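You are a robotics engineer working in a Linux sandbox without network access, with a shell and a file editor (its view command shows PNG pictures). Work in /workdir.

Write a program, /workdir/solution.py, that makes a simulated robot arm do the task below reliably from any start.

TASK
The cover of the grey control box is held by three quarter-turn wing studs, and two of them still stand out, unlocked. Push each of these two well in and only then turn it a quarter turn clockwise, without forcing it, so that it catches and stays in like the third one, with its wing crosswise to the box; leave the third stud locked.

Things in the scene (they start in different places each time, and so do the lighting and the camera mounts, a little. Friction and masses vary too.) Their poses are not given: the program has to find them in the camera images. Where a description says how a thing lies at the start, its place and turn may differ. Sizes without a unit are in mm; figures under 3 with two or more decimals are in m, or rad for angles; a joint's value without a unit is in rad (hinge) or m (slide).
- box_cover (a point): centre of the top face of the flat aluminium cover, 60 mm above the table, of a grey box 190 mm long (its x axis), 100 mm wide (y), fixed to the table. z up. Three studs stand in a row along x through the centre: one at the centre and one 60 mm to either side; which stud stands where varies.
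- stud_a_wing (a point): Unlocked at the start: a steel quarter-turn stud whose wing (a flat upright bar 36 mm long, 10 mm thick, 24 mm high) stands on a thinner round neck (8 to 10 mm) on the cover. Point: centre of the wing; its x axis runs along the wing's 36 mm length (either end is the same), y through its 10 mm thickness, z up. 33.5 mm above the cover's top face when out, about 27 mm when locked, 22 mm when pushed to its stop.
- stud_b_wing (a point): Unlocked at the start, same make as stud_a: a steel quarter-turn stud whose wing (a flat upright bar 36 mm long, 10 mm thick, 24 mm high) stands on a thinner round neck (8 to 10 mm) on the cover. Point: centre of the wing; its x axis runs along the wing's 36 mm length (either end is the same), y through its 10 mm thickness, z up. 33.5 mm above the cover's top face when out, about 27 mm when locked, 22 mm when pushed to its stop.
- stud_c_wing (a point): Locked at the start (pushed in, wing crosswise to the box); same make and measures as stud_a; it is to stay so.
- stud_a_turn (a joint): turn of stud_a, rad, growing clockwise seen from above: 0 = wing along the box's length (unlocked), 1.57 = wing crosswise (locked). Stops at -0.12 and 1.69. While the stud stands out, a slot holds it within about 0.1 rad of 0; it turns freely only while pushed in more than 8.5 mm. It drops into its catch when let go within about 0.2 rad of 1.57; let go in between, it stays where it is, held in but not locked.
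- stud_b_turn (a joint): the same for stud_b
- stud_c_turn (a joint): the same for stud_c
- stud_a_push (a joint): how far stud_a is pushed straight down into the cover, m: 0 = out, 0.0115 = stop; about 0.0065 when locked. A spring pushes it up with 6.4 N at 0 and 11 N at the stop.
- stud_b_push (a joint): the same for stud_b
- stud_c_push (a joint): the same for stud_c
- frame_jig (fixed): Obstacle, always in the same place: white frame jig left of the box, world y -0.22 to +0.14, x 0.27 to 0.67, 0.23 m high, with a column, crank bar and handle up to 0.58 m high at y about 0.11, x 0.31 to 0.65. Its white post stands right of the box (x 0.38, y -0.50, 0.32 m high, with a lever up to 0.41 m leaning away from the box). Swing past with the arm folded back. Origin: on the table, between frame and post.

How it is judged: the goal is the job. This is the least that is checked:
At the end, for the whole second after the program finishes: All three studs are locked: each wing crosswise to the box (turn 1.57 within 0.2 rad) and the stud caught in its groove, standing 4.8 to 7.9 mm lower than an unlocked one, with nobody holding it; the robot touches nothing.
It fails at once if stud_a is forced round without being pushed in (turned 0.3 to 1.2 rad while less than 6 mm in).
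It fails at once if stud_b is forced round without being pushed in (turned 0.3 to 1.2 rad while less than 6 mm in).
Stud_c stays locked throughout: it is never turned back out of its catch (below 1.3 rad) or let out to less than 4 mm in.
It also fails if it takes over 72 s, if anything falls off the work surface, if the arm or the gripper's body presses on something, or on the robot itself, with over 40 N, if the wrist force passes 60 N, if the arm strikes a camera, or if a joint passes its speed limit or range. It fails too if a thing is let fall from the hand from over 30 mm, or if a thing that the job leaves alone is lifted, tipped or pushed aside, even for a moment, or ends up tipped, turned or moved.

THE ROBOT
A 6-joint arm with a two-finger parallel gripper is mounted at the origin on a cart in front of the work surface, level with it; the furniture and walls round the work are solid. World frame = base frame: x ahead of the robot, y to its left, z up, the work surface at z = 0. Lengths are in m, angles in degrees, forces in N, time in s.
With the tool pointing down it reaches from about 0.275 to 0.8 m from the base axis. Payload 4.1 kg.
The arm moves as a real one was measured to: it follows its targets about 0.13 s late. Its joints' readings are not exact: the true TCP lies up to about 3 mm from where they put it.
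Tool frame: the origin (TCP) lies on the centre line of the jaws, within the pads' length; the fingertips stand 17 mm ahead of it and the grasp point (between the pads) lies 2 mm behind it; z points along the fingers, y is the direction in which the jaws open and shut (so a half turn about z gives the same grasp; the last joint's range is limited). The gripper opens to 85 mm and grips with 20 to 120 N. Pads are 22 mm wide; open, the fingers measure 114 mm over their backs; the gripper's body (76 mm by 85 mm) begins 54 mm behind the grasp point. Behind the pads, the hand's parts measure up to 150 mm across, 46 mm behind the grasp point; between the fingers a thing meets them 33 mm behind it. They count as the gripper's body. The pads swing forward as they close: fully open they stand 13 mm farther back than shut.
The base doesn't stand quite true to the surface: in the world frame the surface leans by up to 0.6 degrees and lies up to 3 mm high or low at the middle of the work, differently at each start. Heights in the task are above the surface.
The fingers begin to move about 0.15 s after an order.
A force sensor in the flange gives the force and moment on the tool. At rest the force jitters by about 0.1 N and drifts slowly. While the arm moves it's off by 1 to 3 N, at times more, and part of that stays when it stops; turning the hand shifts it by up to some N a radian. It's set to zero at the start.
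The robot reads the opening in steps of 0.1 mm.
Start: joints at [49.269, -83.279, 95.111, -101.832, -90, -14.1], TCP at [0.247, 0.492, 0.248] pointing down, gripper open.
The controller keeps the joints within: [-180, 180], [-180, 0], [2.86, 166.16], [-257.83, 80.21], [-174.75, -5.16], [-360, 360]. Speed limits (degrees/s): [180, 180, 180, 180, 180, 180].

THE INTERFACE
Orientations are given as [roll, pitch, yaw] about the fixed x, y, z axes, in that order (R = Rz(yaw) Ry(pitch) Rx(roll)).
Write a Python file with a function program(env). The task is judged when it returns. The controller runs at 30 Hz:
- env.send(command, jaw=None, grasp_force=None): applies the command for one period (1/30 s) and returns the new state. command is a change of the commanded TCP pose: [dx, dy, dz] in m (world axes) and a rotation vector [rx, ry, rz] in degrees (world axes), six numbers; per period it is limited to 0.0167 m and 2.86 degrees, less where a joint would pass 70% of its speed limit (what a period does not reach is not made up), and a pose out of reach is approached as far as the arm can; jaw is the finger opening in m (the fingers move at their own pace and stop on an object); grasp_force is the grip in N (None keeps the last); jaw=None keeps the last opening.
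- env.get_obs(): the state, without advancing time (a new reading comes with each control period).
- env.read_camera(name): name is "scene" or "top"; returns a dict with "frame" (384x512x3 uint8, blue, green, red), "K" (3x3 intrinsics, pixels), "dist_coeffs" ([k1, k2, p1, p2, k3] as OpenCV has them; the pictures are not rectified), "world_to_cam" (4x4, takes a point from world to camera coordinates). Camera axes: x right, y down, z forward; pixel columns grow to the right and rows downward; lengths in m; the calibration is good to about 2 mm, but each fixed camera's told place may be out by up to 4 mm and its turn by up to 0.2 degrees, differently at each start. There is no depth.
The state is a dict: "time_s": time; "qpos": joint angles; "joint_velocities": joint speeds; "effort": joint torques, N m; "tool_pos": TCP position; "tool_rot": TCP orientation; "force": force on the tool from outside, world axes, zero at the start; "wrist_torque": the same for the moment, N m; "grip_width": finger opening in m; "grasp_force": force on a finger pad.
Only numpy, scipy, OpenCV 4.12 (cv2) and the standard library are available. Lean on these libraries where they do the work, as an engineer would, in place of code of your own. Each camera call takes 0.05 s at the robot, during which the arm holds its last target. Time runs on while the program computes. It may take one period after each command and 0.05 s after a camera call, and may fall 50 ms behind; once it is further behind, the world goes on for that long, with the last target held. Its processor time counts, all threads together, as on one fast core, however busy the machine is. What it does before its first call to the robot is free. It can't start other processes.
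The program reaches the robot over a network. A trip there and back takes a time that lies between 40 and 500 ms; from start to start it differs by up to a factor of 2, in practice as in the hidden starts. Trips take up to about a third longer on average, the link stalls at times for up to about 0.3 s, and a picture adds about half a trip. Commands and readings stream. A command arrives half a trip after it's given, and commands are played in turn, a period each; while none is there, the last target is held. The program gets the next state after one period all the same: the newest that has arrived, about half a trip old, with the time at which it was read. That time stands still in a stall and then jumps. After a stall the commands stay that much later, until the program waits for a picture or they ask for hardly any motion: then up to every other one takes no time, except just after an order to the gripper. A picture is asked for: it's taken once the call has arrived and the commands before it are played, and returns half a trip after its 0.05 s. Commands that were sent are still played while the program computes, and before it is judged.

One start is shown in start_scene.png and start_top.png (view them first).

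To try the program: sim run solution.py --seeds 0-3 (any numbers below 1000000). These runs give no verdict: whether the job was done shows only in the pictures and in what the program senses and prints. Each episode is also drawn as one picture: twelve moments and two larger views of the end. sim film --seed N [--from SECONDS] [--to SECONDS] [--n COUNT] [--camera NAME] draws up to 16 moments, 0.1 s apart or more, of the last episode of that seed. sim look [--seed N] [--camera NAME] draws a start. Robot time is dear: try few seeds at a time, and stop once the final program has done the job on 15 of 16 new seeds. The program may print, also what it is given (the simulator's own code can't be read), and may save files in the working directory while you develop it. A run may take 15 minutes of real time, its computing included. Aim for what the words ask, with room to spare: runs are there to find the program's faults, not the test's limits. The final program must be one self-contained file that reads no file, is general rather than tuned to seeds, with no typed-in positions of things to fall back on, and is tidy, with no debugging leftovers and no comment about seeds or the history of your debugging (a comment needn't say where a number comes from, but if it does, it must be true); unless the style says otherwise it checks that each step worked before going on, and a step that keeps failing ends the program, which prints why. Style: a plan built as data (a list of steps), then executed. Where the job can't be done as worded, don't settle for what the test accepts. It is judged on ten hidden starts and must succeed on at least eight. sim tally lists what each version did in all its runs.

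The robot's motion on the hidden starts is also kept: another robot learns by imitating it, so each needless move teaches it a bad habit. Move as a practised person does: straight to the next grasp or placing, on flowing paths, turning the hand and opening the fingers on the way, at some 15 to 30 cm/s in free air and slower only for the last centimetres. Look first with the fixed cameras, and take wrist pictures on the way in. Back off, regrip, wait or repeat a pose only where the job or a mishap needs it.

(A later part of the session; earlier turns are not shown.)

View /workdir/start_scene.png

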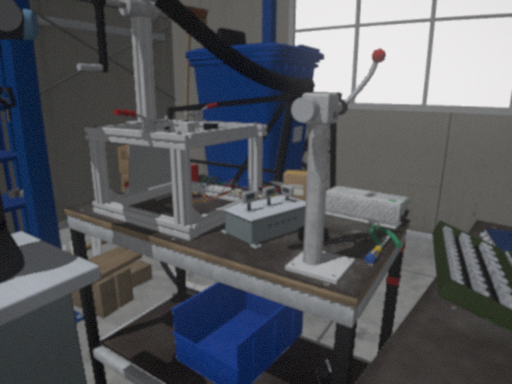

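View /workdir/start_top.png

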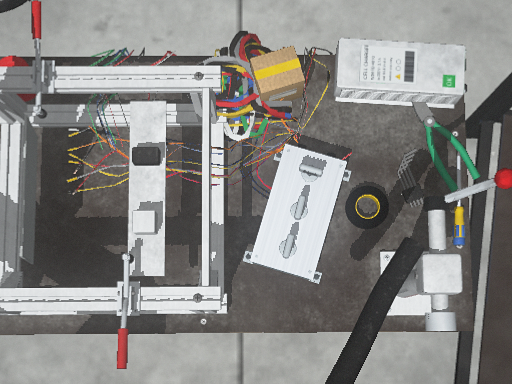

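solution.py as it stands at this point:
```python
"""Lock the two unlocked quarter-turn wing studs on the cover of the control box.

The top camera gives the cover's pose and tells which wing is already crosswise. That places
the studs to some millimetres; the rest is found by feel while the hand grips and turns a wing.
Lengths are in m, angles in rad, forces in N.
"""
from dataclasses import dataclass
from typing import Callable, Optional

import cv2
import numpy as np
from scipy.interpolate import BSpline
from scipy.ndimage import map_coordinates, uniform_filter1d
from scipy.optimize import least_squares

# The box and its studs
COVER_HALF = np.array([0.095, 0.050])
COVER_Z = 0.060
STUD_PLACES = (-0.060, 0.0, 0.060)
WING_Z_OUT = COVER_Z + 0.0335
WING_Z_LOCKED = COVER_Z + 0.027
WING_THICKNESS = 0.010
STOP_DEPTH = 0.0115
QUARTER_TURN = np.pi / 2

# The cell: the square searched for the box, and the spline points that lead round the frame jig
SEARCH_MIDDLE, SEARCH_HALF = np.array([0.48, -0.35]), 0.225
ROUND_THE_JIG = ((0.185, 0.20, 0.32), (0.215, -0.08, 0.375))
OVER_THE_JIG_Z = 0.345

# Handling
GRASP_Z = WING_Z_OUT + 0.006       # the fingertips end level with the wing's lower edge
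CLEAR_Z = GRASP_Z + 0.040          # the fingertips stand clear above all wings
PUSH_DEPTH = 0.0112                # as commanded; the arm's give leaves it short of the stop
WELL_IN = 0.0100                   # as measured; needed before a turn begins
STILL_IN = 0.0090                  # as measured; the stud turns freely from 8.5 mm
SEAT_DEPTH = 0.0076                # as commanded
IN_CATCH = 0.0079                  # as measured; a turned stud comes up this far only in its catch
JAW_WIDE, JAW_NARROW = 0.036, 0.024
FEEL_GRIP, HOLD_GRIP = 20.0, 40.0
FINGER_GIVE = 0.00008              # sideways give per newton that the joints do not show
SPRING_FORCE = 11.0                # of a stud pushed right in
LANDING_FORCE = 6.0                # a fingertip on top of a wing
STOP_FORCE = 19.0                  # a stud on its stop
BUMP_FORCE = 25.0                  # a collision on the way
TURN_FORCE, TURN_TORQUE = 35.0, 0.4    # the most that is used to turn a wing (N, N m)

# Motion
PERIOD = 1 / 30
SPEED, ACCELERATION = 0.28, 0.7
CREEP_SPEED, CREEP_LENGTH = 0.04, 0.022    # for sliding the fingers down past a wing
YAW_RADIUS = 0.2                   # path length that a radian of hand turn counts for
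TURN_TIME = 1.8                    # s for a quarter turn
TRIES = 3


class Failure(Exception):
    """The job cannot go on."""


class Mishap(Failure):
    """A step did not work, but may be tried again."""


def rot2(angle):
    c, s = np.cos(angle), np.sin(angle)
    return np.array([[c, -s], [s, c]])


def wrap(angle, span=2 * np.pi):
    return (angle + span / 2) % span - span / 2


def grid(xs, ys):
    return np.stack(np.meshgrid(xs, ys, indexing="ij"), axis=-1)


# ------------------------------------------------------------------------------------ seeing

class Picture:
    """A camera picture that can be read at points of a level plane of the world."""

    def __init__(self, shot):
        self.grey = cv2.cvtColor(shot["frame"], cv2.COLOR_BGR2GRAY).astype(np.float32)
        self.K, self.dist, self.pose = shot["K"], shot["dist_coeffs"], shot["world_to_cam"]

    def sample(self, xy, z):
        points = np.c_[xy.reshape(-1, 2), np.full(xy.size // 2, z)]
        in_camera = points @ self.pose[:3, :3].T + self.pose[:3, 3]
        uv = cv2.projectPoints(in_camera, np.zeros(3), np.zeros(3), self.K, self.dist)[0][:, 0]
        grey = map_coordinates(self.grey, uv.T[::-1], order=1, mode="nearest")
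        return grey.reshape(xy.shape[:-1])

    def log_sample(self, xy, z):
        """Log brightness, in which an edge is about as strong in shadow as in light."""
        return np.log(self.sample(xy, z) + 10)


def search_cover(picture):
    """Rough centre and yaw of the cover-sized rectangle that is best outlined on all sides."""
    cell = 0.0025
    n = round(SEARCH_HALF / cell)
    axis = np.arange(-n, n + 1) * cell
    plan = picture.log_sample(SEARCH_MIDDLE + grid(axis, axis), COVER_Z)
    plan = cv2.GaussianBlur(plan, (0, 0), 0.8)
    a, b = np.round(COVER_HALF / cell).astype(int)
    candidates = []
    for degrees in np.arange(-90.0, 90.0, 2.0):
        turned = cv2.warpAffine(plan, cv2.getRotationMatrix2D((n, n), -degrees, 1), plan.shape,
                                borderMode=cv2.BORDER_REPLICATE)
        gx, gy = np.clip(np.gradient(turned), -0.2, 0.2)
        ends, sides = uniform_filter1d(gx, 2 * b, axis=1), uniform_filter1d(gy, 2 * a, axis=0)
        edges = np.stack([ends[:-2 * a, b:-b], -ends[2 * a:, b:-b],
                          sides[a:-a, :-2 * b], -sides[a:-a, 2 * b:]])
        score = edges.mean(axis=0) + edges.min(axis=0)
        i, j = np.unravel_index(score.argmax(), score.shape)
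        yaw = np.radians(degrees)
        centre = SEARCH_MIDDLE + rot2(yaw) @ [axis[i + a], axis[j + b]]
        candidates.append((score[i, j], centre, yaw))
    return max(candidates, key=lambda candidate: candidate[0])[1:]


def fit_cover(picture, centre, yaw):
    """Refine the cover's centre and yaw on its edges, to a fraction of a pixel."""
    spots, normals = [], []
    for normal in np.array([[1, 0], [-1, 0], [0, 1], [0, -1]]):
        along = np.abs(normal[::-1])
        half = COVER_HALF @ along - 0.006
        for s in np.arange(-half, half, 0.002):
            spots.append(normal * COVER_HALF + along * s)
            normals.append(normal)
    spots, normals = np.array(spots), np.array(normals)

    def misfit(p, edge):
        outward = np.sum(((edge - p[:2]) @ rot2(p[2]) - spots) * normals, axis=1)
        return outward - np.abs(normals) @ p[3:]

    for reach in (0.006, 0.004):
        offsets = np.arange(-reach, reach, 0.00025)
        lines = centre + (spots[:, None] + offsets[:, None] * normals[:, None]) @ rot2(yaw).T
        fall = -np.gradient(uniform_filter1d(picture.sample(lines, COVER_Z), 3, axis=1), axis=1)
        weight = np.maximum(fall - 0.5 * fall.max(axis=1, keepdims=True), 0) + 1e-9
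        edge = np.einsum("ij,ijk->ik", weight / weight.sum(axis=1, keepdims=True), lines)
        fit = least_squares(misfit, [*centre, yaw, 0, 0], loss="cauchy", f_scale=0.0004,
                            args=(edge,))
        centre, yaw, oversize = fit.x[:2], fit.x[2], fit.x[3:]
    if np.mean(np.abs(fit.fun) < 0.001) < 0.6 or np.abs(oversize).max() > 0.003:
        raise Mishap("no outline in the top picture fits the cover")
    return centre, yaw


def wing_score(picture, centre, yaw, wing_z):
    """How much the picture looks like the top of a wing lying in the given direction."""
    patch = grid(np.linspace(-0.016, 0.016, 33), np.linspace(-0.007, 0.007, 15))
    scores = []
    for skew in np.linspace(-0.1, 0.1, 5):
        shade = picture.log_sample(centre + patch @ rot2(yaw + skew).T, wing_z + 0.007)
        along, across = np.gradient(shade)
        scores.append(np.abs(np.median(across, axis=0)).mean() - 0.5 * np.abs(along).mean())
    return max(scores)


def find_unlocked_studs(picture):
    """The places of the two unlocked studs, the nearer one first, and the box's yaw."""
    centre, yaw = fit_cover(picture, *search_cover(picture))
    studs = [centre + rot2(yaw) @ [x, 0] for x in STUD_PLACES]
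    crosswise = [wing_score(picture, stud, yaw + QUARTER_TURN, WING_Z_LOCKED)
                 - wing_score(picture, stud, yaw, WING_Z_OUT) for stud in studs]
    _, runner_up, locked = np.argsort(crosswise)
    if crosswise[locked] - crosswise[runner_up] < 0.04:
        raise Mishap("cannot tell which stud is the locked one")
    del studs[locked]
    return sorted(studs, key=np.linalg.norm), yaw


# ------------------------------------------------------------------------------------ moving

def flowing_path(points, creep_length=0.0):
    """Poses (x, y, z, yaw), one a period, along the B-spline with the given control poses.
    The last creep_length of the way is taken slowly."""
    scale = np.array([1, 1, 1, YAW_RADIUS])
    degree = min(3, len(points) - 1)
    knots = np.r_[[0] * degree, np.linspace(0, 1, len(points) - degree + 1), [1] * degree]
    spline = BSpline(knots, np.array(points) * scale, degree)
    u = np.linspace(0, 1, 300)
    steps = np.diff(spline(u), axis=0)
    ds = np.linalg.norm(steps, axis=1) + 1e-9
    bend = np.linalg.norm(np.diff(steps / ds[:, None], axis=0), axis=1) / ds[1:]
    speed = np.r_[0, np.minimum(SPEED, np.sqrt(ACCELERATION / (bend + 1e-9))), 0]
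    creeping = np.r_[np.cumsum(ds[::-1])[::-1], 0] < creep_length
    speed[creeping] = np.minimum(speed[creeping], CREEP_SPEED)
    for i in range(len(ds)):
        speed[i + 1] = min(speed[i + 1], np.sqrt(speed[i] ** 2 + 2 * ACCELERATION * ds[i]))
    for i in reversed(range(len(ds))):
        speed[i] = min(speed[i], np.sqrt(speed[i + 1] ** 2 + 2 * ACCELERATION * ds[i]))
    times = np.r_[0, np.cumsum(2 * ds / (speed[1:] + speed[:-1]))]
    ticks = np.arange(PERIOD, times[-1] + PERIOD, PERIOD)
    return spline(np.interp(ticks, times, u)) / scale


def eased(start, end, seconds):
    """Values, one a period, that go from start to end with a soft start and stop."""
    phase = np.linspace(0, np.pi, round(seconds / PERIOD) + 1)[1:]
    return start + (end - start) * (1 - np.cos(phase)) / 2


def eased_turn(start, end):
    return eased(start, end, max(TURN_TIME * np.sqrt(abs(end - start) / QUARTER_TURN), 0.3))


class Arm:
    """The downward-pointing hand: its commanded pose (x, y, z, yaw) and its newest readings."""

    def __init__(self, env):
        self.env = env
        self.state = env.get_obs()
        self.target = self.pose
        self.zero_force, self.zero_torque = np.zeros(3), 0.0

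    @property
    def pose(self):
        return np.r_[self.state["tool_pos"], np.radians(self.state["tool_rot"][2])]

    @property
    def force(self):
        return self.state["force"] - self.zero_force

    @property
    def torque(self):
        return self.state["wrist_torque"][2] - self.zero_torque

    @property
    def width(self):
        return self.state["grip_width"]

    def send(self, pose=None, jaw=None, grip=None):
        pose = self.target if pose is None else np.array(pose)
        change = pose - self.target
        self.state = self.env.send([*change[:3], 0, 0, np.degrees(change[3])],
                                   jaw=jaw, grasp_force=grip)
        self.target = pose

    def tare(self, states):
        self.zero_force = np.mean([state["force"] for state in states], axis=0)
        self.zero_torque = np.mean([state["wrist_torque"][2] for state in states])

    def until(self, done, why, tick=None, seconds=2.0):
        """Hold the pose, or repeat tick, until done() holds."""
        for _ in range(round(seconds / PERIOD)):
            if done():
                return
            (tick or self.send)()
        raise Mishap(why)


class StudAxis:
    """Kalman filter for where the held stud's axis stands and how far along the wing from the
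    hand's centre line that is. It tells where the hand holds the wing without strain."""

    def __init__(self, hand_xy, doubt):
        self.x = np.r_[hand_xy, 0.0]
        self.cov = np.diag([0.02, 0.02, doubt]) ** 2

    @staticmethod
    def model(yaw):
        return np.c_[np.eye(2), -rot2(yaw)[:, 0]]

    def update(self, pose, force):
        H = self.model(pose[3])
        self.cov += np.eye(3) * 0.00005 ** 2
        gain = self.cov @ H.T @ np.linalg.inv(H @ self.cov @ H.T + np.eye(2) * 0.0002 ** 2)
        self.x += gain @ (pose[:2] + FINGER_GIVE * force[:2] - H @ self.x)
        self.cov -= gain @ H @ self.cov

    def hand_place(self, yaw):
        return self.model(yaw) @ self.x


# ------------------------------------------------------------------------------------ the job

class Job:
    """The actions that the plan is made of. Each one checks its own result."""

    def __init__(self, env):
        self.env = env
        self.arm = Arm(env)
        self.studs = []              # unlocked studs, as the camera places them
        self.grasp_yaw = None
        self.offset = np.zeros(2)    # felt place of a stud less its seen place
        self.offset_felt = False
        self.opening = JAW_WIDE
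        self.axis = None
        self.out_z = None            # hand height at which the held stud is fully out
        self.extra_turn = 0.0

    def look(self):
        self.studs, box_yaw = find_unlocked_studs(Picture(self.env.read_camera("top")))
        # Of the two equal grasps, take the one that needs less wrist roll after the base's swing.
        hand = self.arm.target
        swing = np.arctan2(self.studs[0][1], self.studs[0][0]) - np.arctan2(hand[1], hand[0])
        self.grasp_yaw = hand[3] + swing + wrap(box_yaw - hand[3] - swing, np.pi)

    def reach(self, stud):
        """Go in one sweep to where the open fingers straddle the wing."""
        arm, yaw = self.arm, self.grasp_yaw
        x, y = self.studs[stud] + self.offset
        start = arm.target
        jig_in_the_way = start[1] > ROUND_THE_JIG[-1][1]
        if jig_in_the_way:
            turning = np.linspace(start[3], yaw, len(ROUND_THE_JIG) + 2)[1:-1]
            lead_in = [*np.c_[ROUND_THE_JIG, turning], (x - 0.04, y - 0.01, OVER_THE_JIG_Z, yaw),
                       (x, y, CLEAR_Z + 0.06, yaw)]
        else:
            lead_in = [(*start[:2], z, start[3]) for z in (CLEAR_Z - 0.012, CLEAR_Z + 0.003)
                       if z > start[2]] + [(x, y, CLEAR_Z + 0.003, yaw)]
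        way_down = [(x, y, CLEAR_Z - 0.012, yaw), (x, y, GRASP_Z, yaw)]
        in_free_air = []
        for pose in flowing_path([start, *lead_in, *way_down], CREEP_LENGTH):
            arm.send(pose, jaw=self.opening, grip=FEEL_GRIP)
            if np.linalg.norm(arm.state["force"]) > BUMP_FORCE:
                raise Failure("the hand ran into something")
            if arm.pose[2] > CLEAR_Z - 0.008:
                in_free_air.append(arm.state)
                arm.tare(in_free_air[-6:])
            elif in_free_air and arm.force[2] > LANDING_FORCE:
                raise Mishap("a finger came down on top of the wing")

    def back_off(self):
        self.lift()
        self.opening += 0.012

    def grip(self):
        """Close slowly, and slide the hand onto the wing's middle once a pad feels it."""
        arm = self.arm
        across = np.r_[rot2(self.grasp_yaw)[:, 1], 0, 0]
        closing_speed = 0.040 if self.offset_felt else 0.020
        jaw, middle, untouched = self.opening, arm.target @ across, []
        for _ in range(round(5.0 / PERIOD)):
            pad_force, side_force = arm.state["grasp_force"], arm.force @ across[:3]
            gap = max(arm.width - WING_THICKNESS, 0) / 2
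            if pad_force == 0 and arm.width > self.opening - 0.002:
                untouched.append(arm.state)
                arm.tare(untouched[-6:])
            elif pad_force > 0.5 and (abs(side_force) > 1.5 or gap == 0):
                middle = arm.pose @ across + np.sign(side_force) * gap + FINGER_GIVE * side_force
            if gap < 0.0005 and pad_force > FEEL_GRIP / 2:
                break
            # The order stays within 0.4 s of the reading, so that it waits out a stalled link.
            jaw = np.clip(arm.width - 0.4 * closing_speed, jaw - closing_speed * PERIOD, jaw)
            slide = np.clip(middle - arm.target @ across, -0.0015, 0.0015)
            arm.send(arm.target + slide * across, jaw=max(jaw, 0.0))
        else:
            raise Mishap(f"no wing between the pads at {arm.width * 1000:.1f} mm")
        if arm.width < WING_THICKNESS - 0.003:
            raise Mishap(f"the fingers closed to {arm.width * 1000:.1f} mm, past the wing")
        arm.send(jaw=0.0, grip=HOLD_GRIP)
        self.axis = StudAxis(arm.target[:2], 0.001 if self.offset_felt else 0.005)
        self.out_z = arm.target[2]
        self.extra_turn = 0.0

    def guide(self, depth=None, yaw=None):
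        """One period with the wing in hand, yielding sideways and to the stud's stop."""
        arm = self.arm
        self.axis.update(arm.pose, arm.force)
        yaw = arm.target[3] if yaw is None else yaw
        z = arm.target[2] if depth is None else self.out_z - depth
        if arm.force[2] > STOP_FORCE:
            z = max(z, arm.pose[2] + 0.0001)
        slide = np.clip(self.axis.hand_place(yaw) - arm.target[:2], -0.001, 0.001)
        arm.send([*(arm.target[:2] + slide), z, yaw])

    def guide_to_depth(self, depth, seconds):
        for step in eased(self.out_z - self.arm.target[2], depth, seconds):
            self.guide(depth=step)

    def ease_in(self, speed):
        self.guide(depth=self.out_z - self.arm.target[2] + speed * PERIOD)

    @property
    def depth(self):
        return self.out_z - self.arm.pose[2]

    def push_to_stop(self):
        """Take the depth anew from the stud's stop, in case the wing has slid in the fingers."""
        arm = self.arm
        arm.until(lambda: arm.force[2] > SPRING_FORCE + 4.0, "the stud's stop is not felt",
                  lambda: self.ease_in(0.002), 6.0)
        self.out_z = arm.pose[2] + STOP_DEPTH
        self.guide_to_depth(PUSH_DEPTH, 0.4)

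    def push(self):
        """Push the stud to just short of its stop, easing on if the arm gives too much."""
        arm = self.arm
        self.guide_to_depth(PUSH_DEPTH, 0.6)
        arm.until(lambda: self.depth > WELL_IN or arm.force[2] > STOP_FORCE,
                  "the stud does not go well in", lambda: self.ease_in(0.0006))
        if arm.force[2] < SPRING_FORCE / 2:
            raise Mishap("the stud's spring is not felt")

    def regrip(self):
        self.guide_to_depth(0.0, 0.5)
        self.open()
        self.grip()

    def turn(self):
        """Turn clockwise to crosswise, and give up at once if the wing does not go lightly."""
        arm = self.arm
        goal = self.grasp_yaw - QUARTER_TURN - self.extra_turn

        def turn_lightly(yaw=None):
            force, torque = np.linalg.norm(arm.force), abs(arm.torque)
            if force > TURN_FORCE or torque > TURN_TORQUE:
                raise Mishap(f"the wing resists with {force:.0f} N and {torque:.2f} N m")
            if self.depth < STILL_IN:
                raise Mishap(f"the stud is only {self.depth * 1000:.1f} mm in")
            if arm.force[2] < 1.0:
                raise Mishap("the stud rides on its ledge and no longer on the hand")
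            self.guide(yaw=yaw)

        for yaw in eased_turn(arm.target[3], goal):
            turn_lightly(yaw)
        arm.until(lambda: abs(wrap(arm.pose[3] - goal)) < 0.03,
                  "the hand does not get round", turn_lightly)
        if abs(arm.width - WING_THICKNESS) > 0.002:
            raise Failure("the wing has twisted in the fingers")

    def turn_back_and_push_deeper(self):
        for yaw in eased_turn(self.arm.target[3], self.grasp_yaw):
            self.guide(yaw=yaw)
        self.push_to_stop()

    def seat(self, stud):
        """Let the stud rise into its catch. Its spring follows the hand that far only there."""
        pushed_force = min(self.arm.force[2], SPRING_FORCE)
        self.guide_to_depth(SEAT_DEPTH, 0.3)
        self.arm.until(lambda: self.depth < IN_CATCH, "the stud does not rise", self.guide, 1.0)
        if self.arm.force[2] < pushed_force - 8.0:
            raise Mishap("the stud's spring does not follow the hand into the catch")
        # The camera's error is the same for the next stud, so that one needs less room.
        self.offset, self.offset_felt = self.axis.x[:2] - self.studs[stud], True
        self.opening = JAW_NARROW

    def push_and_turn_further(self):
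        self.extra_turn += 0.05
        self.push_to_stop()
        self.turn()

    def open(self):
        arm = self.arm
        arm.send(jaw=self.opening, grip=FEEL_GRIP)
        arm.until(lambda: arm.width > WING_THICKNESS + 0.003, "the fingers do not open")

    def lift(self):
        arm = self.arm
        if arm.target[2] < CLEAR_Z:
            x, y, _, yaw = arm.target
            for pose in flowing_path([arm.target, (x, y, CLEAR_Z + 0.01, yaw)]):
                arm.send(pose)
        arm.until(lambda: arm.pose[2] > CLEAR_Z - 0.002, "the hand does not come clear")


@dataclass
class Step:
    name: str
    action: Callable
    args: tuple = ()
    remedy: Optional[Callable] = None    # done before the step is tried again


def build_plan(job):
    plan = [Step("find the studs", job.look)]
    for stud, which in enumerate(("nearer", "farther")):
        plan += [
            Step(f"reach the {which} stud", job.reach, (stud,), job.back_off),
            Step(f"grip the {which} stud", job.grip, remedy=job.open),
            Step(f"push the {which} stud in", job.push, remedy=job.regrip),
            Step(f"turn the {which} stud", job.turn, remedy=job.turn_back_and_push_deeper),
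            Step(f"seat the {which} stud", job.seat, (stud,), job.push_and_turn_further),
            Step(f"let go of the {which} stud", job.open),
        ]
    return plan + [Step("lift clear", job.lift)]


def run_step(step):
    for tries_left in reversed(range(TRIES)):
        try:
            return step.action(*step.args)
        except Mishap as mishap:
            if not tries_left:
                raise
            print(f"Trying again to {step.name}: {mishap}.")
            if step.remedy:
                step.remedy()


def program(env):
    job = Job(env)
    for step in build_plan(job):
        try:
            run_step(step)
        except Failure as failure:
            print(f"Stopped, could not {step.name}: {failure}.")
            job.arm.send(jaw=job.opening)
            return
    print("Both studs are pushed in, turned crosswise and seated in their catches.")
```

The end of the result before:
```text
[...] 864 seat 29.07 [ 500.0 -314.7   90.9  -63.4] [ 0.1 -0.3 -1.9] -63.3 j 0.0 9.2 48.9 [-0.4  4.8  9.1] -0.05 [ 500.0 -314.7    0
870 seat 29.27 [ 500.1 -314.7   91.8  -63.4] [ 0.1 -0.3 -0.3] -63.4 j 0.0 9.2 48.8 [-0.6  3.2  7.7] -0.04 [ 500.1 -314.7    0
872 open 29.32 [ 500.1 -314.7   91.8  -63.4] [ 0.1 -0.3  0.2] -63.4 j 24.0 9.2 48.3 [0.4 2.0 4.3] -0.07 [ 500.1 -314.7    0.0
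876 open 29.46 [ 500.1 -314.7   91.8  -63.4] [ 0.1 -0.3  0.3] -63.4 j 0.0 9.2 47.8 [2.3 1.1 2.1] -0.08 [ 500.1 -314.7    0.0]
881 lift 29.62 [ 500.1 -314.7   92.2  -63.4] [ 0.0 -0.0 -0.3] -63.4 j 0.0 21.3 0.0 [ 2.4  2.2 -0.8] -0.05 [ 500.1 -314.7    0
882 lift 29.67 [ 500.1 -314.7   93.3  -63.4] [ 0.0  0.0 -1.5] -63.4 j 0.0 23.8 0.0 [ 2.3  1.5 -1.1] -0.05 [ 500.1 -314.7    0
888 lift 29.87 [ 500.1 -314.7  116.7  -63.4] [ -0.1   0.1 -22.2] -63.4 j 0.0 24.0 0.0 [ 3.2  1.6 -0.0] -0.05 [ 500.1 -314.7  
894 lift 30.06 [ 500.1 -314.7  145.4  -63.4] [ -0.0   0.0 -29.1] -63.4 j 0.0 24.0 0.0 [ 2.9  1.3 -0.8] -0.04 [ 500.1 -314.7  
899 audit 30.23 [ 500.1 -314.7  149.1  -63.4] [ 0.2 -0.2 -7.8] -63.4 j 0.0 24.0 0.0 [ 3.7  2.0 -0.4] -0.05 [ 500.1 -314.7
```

```bash
cd /workdir; sed -i 's/^PUSH_DEPTH = 0.0112 /PUSH_DEPTH = 0.0114 /; s/^SEAT_DEPTH = 0.0076 /SEAT_DEPTH = 0.0078 /; s/^IN_CATCH = 0.0079 /IN_CATCH = 0.0080 /' solution.py; sed -n '1,62p;160,500p' solution.py; awk 'length>100' solution.py
```

```text
"""Lock the two unlocked quarter-turn wing studs on the cover of the control box.

The top camera gives the cover's pose and tells which wing is already crosswise. That places
the studs to some millimetres; the rest is found by feel while the hand grips and turns a wing.
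Lengths are in m, angles in rad, forces in N.
"""
from dataclasses import dataclass
from typing import Callable, Optional

import cv2
import numpy as np
from scipy.interpolate import BSpline
from scipy.ndimage import map_coordinates, uniform_filter1d
from scipy.optimize import least_squares

# The box and its studs
COVER_HALF = np.array([0.095, 0.050])
COVER_Z = 0.060
STUD_PLACES = (-0.060, 0.0, 0.060)
WING_Z_OUT = COVER_Z + 0.0335
WING_Z_LOCKED = COVER_Z + 0.027
WING_THICKNESS = 0.010
STOP_DEPTH = 0.0115
QUARTER_TURN = np.pi / 2

# The cell: the square searched for the box, and the spline points that lead round the frame jig
SEARCH_MIDDLE, SEARCH_HALF = np.array([0.48, -0.35]), 0.225
ROUND_THE_JIG = ((0.185, 0.20, 0.32), (0.215, -0.08, 0.375))
OVER_THE_JIG_Z = 0.345

# Handling
GRASP_Z = WING_Z_OUT + 0.006       # the fingertips end level with the wing's lower edge
CLEAR_Z = GRASP_Z + 0.040          # the fingertips stand clear above all wings
PUSH_DEPTH = 0.0114                # as commanded; the arm's give leaves it short of the stop
WELL_IN = 0.0100                   # as measured; needed before a turn begins
STILL_IN = 0.0090                  # as measured; the stud turns freely from 8.5 mm
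SEAT_DEPTH = 0.0078                # as commanded
IN_CATCH = 0.0080                  # as measured; a turned stud comes up this far only in its catch
JAW_WIDE, JAW_NARROW = 0.036, 0.024
FEEL_GRIP, HOLD_GRIP = 20.0, 40.0
FINGER_GIVE = 0.00008              # sideways give per newton that the joints do not show
SPRING_FORCE = 11.0                # of a stud pushed right in
LANDING_FORCE = 6.0                # a fingertip on top of a wing
STOP_FORCE = 19.0                  # a stud on its stop
BUMP_FORCE = 25.0                  # a collision on the way
TURN_FORCE, TURN_TORQUE = 35.0, 0.4    # the most that is used to turn a wing (N, N m)

# Motion
PERIOD = 1 / 30
SPEED, ACCELERATION = 0.28, 0.7
CREEP_SPEED, CREEP_LENGTH = 0.04, 0.022    # for sliding the fingers down past a wing
YAW_RADIUS = 0.2                   # path length that a radian of hand turn counts for
TURN_TIME = 1.8                    # s for a quarter turn
TRIES = 3


class Failure(Exception):
    """The job cannot go on."""


class Mishap(Failure):
    """A step did not work, but may be tried again."""
    return max(scores)


def find_unlocked_studs(picture):
    """The places of the two unlocked studs, the nearer one first, and the box's yaw."""
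    centre, yaw = fit_cover(picture, *search_cover(picture))
    studs = [centre + rot2(yaw) @ [x, 0] for x in STUD_PLACES]
    crosswise = [wing_score(picture, stud, yaw + QUARTER_TURN, WING_Z_LOCKED)
                 - wing_score(picture, stud, yaw, WING_Z_OUT) for stud in studs]
    _, runner_up, locked = np.argsort(crosswise)
    if crosswise[locked] - crosswise[runner_up] < 0.04:
        raise Mishap("cannot tell which stud is the locked one")
    del studs[locked]
    return sorted(studs, key=np.linalg.norm), yaw


# ------------------------------------------------------------------------------------ moving

def flowing_path(points, creep_length=0.0):
    """Poses (x, y, z, yaw), one a period, along the B-spline with the given control poses.
    The last creep_length of the way is taken slowly."""
    scale = np.array([1, 1, 1, YAW_RADIUS])
    degree = min(3, len(points) - 1)
    knots = np.r_[[0] * degree, np.linspace(0, 1, len(points) - degree + 1), [1] * degree]
    spline = BSpline(knots, np.array(points) * scale, degree)
    u = np.linspace(0, 1, 300)
    steps = np.diff(spline(u), axis=0)
    ds = np.linalg.norm(steps, axis=1) + 1e-9
    bend = np.linalg.norm(np.diff(steps / ds[:, None], axis=0), axis=1) / ds[1:]
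    speed = np.r_[0, np.minimum(SPEED, np.sqrt(ACCELERATION / (bend + 1e-9))), 0]
    creeping = np.r_[np.cumsum(ds[::-1])[::-1], 0] < creep_length
    speed[creeping] = np.minimum(speed[creeping], CREEP_SPEED)
    for i in range(len(ds)):
        speed[i + 1] = min(speed[i + 1], np.sqrt(speed[i] ** 2 + 2 * ACCELERATION * ds[i]))
    for i in reversed(range(len(ds))):
        speed[i] = min(speed[i], np.sqrt(speed[i + 1] ** 2 + 2 * ACCELERATION * ds[i]))
    times = np.r_[0, np.cumsum(2 * ds / (speed[1:] + speed[:-1]))]
    ticks = np.arange(PERIOD, times[-1] + PERIOD, PERIOD)
    return spline(np.interp(ticks, times, u)) / scale


def eased(start, end, seconds):
    """Values, one a period, that go from start to end with a soft start and stop."""
    phase = np.linspace(0, np.pi, round(seconds / PERIOD) + 1)[1:]
    return start + (end - start) * (1 - np.cos(phase)) / 2


def eased_turn(start, end):
    return eased(start, end, max(TURN_TIME * np.sqrt(abs(end - start) / QUARTER_TURN), 0.3))


class Arm:
    """The downward-pointing hand: its commanded pose (x, y, z, yaw) and its newest readings."""

    def __init__(self, env):
        self.env = env
        self.state = env.get_obs()
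        self.target = self.pose
        self.zero_force, self.zero_torque = np.zeros(3), 0.0

    @property
    def pose(self):
        return np.r_[self.state["tool_pos"], np.radians(self.state["tool_rot"][2])]

    @property
    def force(self):
        return self.state["force"] - self.zero_force

    @property
    def torque(self):
        return self.state["wrist_torque"][2] - self.zero_torque

    @property
    def width(self):
        return self.state["grip_width"]

    def send(self, pose=None, jaw=None, grip=None):
        pose = self.target if pose is None else np.array(pose)
        change = pose - self.target
        self.state = self.env.send([*change[:3], 0, 0, np.degrees(change[3])],
                                   jaw=jaw, grasp_force=grip)
        self.target = pose

    def tare(self, states):
        self.zero_force = np.mean([state["force"] for state in states], axis=0)
        self.zero_torque = np.mean([state["wrist_torque"][2] for state in states])

    def until(self, done, why, tick=None, seconds=2.0):
        """Hold the pose, or repeat tick, until done() holds."""
        for _ in range(round(seconds / PERIOD)):
            if done():
                return
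            (tick or self.send)()
        raise Mishap(why)


class StudAxis:
    """Kalman filter for where the held stud's axis stands and how far along the wing from the
    hand's centre line that is. It tells where the hand holds the wing without strain."""

    def __init__(self, hand_xy, doubt):
        self.x = np.r_[hand_xy, 0.0]
        self.cov = np.diag([0.02, 0.02, doubt]) ** 2

    @staticmethod
    def model(yaw):
        return np.c_[np.eye(2), -rot2(yaw)[:, 0]]

    def update(self, pose, force):
        H = self.model(pose[3])
        self.cov += np.eye(3) * 0.00005 ** 2
        gain = self.cov @ H.T @ np.linalg.inv(H @ self.cov @ H.T + np.eye(2) * 0.0002 ** 2)
        self.x += gain @ (pose[:2] + FINGER_GIVE * force[:2] - H @ self.x)
        self.cov -= gain @ H @ self.cov

    def hand_place(self, yaw):
        return self.model(yaw) @ self.x


# ------------------------------------------------------------------------------------ the job

class Job:
    """The actions that the plan is made of. Each one checks its own result."""

    def __init__(self, env):
        self.env = env
        self.arm = Arm(env)
        self.studs = []              # unlocked studs, as the camera places them
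        self.grasp_yaw = None
        self.offset = np.zeros(2)    # felt place of a stud less its seen place
        self.offset_felt = False
        self.opening = JAW_WIDE
        self.axis = None
        self.out_z = None            # hand height at which the held stud is fully out
        self.extra_turn = 0.0

    def look(self):
        self.studs, box_yaw = find_unlocked_studs(Picture(self.env.read_camera("top")))
        # Of the two equal grasps, take the one that needs less wrist roll after the base's swing.
        hand = self.arm.target
        swing = np.arctan2(self.studs[0][1], self.studs[0][0]) - np.arctan2(hand[1], hand[0])
        self.grasp_yaw = hand[3] + swing + wrap(box_yaw - hand[3] - swing, np.pi)

    def reach(self, stud):
        """Go in one sweep to where the open fingers straddle the wing."""
        arm, yaw = self.arm, self.grasp_yaw
        x, y = self.studs[stud] + self.offset
        start = arm.target
        jig_in_the_way = start[1] > ROUND_THE_JIG[-1][1]
        if jig_in_the_way:
            turning = np.linspace(start[3], yaw, len(ROUND_THE_JIG) + 2)[1:-1]
            lead_in = [*np.c_[ROUND_THE_JIG, turning], (x - 0.04, y - 0.01, OVER_THE_JIG_Z, yaw),
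                       (x, y, CLEAR_Z + 0.06, yaw)]
        else:
            lead_in = [(*start[:2], z, start[3]) for z in (CLEAR_Z - 0.012, CLEAR_Z + 0.003)
                       if z > start[2]] + [(x, y, CLEAR_Z + 0.003, yaw)]
        way_down = [(x, y, CLEAR_Z - 0.012, yaw), (x, y, GRASP_Z, yaw)]
        in_free_air = []
        for pose in flowing_path([start, *lead_in, *way_down], CREEP_LENGTH):
            arm.send(pose, jaw=self.opening, grip=FEEL_GRIP)
            if np.linalg.norm(arm.state["force"]) > BUMP_FORCE:
                raise Failure("the hand ran into something")
            if arm.pose[2] > CLEAR_Z - 0.008:
                in_free_air.append(arm.state)
                arm.tare(in_free_air[-6:])
            elif in_free_air and arm.force[2] > LANDING_FORCE:
                raise Mishap("a finger came down on top of the wing")

    def back_off(self):
        self.lift()
        self.opening += 0.012

    def grip(self):
        """Close slowly, and slide the hand onto the wing's middle once a pad feels it."""
        arm = self.arm
        across = np.r_[rot2(self.grasp_yaw)[:, 1], 0, 0]
        closing_speed = 0.040 if self.offset_felt else 0.020
        jaw, middle, untouched = self.opening, arm.target @ across, []
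        for _ in range(round(5.0 / PERIOD)):
            pad_force, side_force = arm.state["grasp_force"], arm.force @ across[:3]
            gap = max(arm.width - WING_THICKNESS, 0) / 2
            if pad_force == 0 and arm.width > self.opening - 0.002:
                untouched.append(arm.state)
                arm.tare(untouched[-6:])
            elif pad_force > 0.5 and (abs(side_force) > 1.5 or gap == 0):
                middle = arm.pose @ across + np.sign(side_force) * gap + FINGER_GIVE * side_force
            if gap < 0.0005 and pad_force > FEEL_GRIP / 2:
                break
            # The order stays within 0.4 s of the reading, so that it waits out a stalled link.
            jaw = np.clip(arm.width - 0.4 * closing_speed, jaw - closing_speed * PERIOD, jaw)
            slide = np.clip(middle - arm.target @ across, -0.0015, 0.0015)
            arm.send(arm.target + slide * across, jaw=max(jaw, 0.0))
        else:
            raise Mishap(f"no wing between the pads at {arm.width * 1000:.1f} mm")
        if arm.width < WING_THICKNESS - 0.003:
            raise Mishap(f"the fingers closed to {arm.width * 1000:.1f} mm, past the wing")
        arm.send(jaw=0.0, grip=HOLD_GRIP)
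        self.axis = StudAxis(arm.target[:2], 0.001 if self.offset_felt else 0.005)
        self.out_z = arm.target[2]
        self.extra_turn = 0.0

    def guide(self, depth=None, yaw=None):
        """One period with the wing in hand, yielding sideways and to the stud's stop."""
        arm = self.arm
        self.axis.update(arm.pose, arm.force)
        yaw = arm.target[3] if yaw is None else yaw
        z = arm.target[2] if depth is None else self.out_z - depth
        if arm.force[2] > STOP_FORCE:
            z = max(z, arm.pose[2] + 0.0001)
        slide = np.clip(self.axis.hand_place(yaw) - arm.target[:2], -0.001, 0.001)
        arm.send([*(arm.target[:2] + slide), z, yaw])

    def guide_to_depth(self, depth, seconds):
        for step in eased(self.out_z - self.arm.target[2], depth, seconds):
            self.guide(depth=step)

    def ease_in(self, speed):
        self.guide(depth=self.out_z - self.arm.target[2] + speed * PERIOD)

    @property
    def depth(self):
        return self.out_z - self.arm.pose[2]

    def push_to_stop(self):
        """Take the depth anew from the stud's stop, in case the wing has slid in the fingers."""
        arm = self.arm
        arm.until(lambda: arm.force[2] > SPRING_FORCE + 4.0, "the stud's stop is not felt",
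                  lambda: self.ease_in(0.002), 6.0)
        self.out_z = arm.pose[2] + STOP_DEPTH
        self.guide_to_depth(PUSH_DEPTH, 0.4)

    def push(self):
        """Push the stud to just short of its stop, easing on if the arm gives too much."""
        arm = self.arm
        self.guide_to_depth(PUSH_DEPTH, 0.6)
        arm.until(lambda: self.depth > WELL_IN or arm.force[2] > STOP_FORCE,
                  "the stud does not go well in", lambda: self.ease_in(0.0006))
        if arm.force[2] < SPRING_FORCE / 2:
            raise Mishap("the stud's spring is not felt")

    def regrip(self):
        self.guide_to_depth(0.0, 0.5)
        self.open()
        self.grip()

    def turn(self):
        """Turn clockwise to crosswise, and give up at once if the wing does not go lightly."""
        arm = self.arm
        goal = self.grasp_yaw - QUARTER_TURN - self.extra_turn

        def turn_lightly(yaw=None):
            force, torque = np.linalg.norm(arm.force), abs(arm.torque)
            if force > TURN_FORCE or torque > TURN_TORQUE:
                raise Mishap(f"the wing resists with {force:.0f} N and {torque:.2f} N m")
            if self.depth < STILL_IN:
                raise Mishap(f"the stud is only {self.depth * 1000:.1f} mm in")
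            if arm.force[2] < 1.0:
                raise Mishap("the stud rides on its ledge and no longer on the hand")
            self.guide(yaw=yaw)

        for yaw in eased_turn(arm.target[3], goal):
            turn_lightly(yaw)
        arm.until(lambda: abs(wrap(arm.pose[3] - goal)) < 0.03,
                  "the hand does not get round", turn_lightly)
        if abs(arm.width - WING_THICKNESS) > 0.002:
            raise Failure("the wing has twisted in the fingers")

    def turn_back_and_push_deeper(self):
        for yaw in eased_turn(self.arm.target[3], self.grasp_yaw):
            self.guide(yaw=yaw)
        self.push_to_stop()

    def seat(self, stud):
        """Let the stud rise into its catch. Its spring follows the hand that far only there."""
        pushed_force = min(self.arm.force[2], SPRING_FORCE)
        self.guide_to_depth(SEAT_DEPTH, 0.3)
        self.arm.until(lambda: self.depth < IN_CATCH, "the stud does not rise", self.guide, 1.0)
        if self.arm.force[2] < pushed_force - 8.0:
            raise Mishap("the stud's spring does not follow the hand into the catch")
        # The camera's error is the same for the next stud, so that one needs less room.
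        self.offset, self.offset_felt = self.axis.x[:2] - self.studs[stud], True
        self.opening = JAW_NARROW

    def push_and_turn_further(self):
        self.extra_turn += 0.05
        self.push_to_stop()
        self.turn()

    def open(self):
        arm = self.arm
        arm.send(jaw=self.opening, grip=FEEL_GRIP)
        arm.until(lambda: arm.width > WING_THICKNESS + 0.003, "the fingers do not open")

    def lift(self):
        arm = self.arm
        if arm.target[2] < CLEAR_Z:
            x, y, _, yaw = arm.target
            for pose in flowing_path([arm.target, (x, y, CLEAR_Z + 0.01, yaw)]):
                arm.send(pose)
        arm.until(lambda: arm.pose[2] > CLEAR_Z - 0.002, "the hand does not come clear")


@dataclass
class Step:
    name: str
    action: Callable
    args: tuple = ()
    remedy: Optional[Callable] = None    # done before the step is tried again


def build_plan(job):
    plan = [Step("find the studs", job.look)]
    for stud, which in enumerate(("nearer", "farther")):
        plan += [
            Step(f"reach the {which} stud", job.reach, (stud,), job.back_off),
            Step(f"grip the {which} stud", job.grip, remedy=job.open),
            Step(f"push the {which} stud in", job.push, remedy=job.regrip),
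            Step(f"turn the {which} stud", job.turn, remedy=job.turn_back_and_push_deeper),
            Step(f"seat the {which} stud", job.seat, (stud,), job.push_and_turn_further),
            Step(f"let go of the {which} stud", job.open),
        ]
    return plan + [Step("lift clear", job.lift)]


def run_step(step):
    for tries_left in reversed(range(TRIES)):
        try:
            return step.action(*step.args)
        except Mishap as mishap:
            if not tries_left:
                raise
            print(f"Trying again to {step.name}: {mishap}.")
            if step.remedy:
                step.remedy()


def program(env):
    job = Job(env)
    for step in build_plan(job):
        try:
            run_step(step)
```

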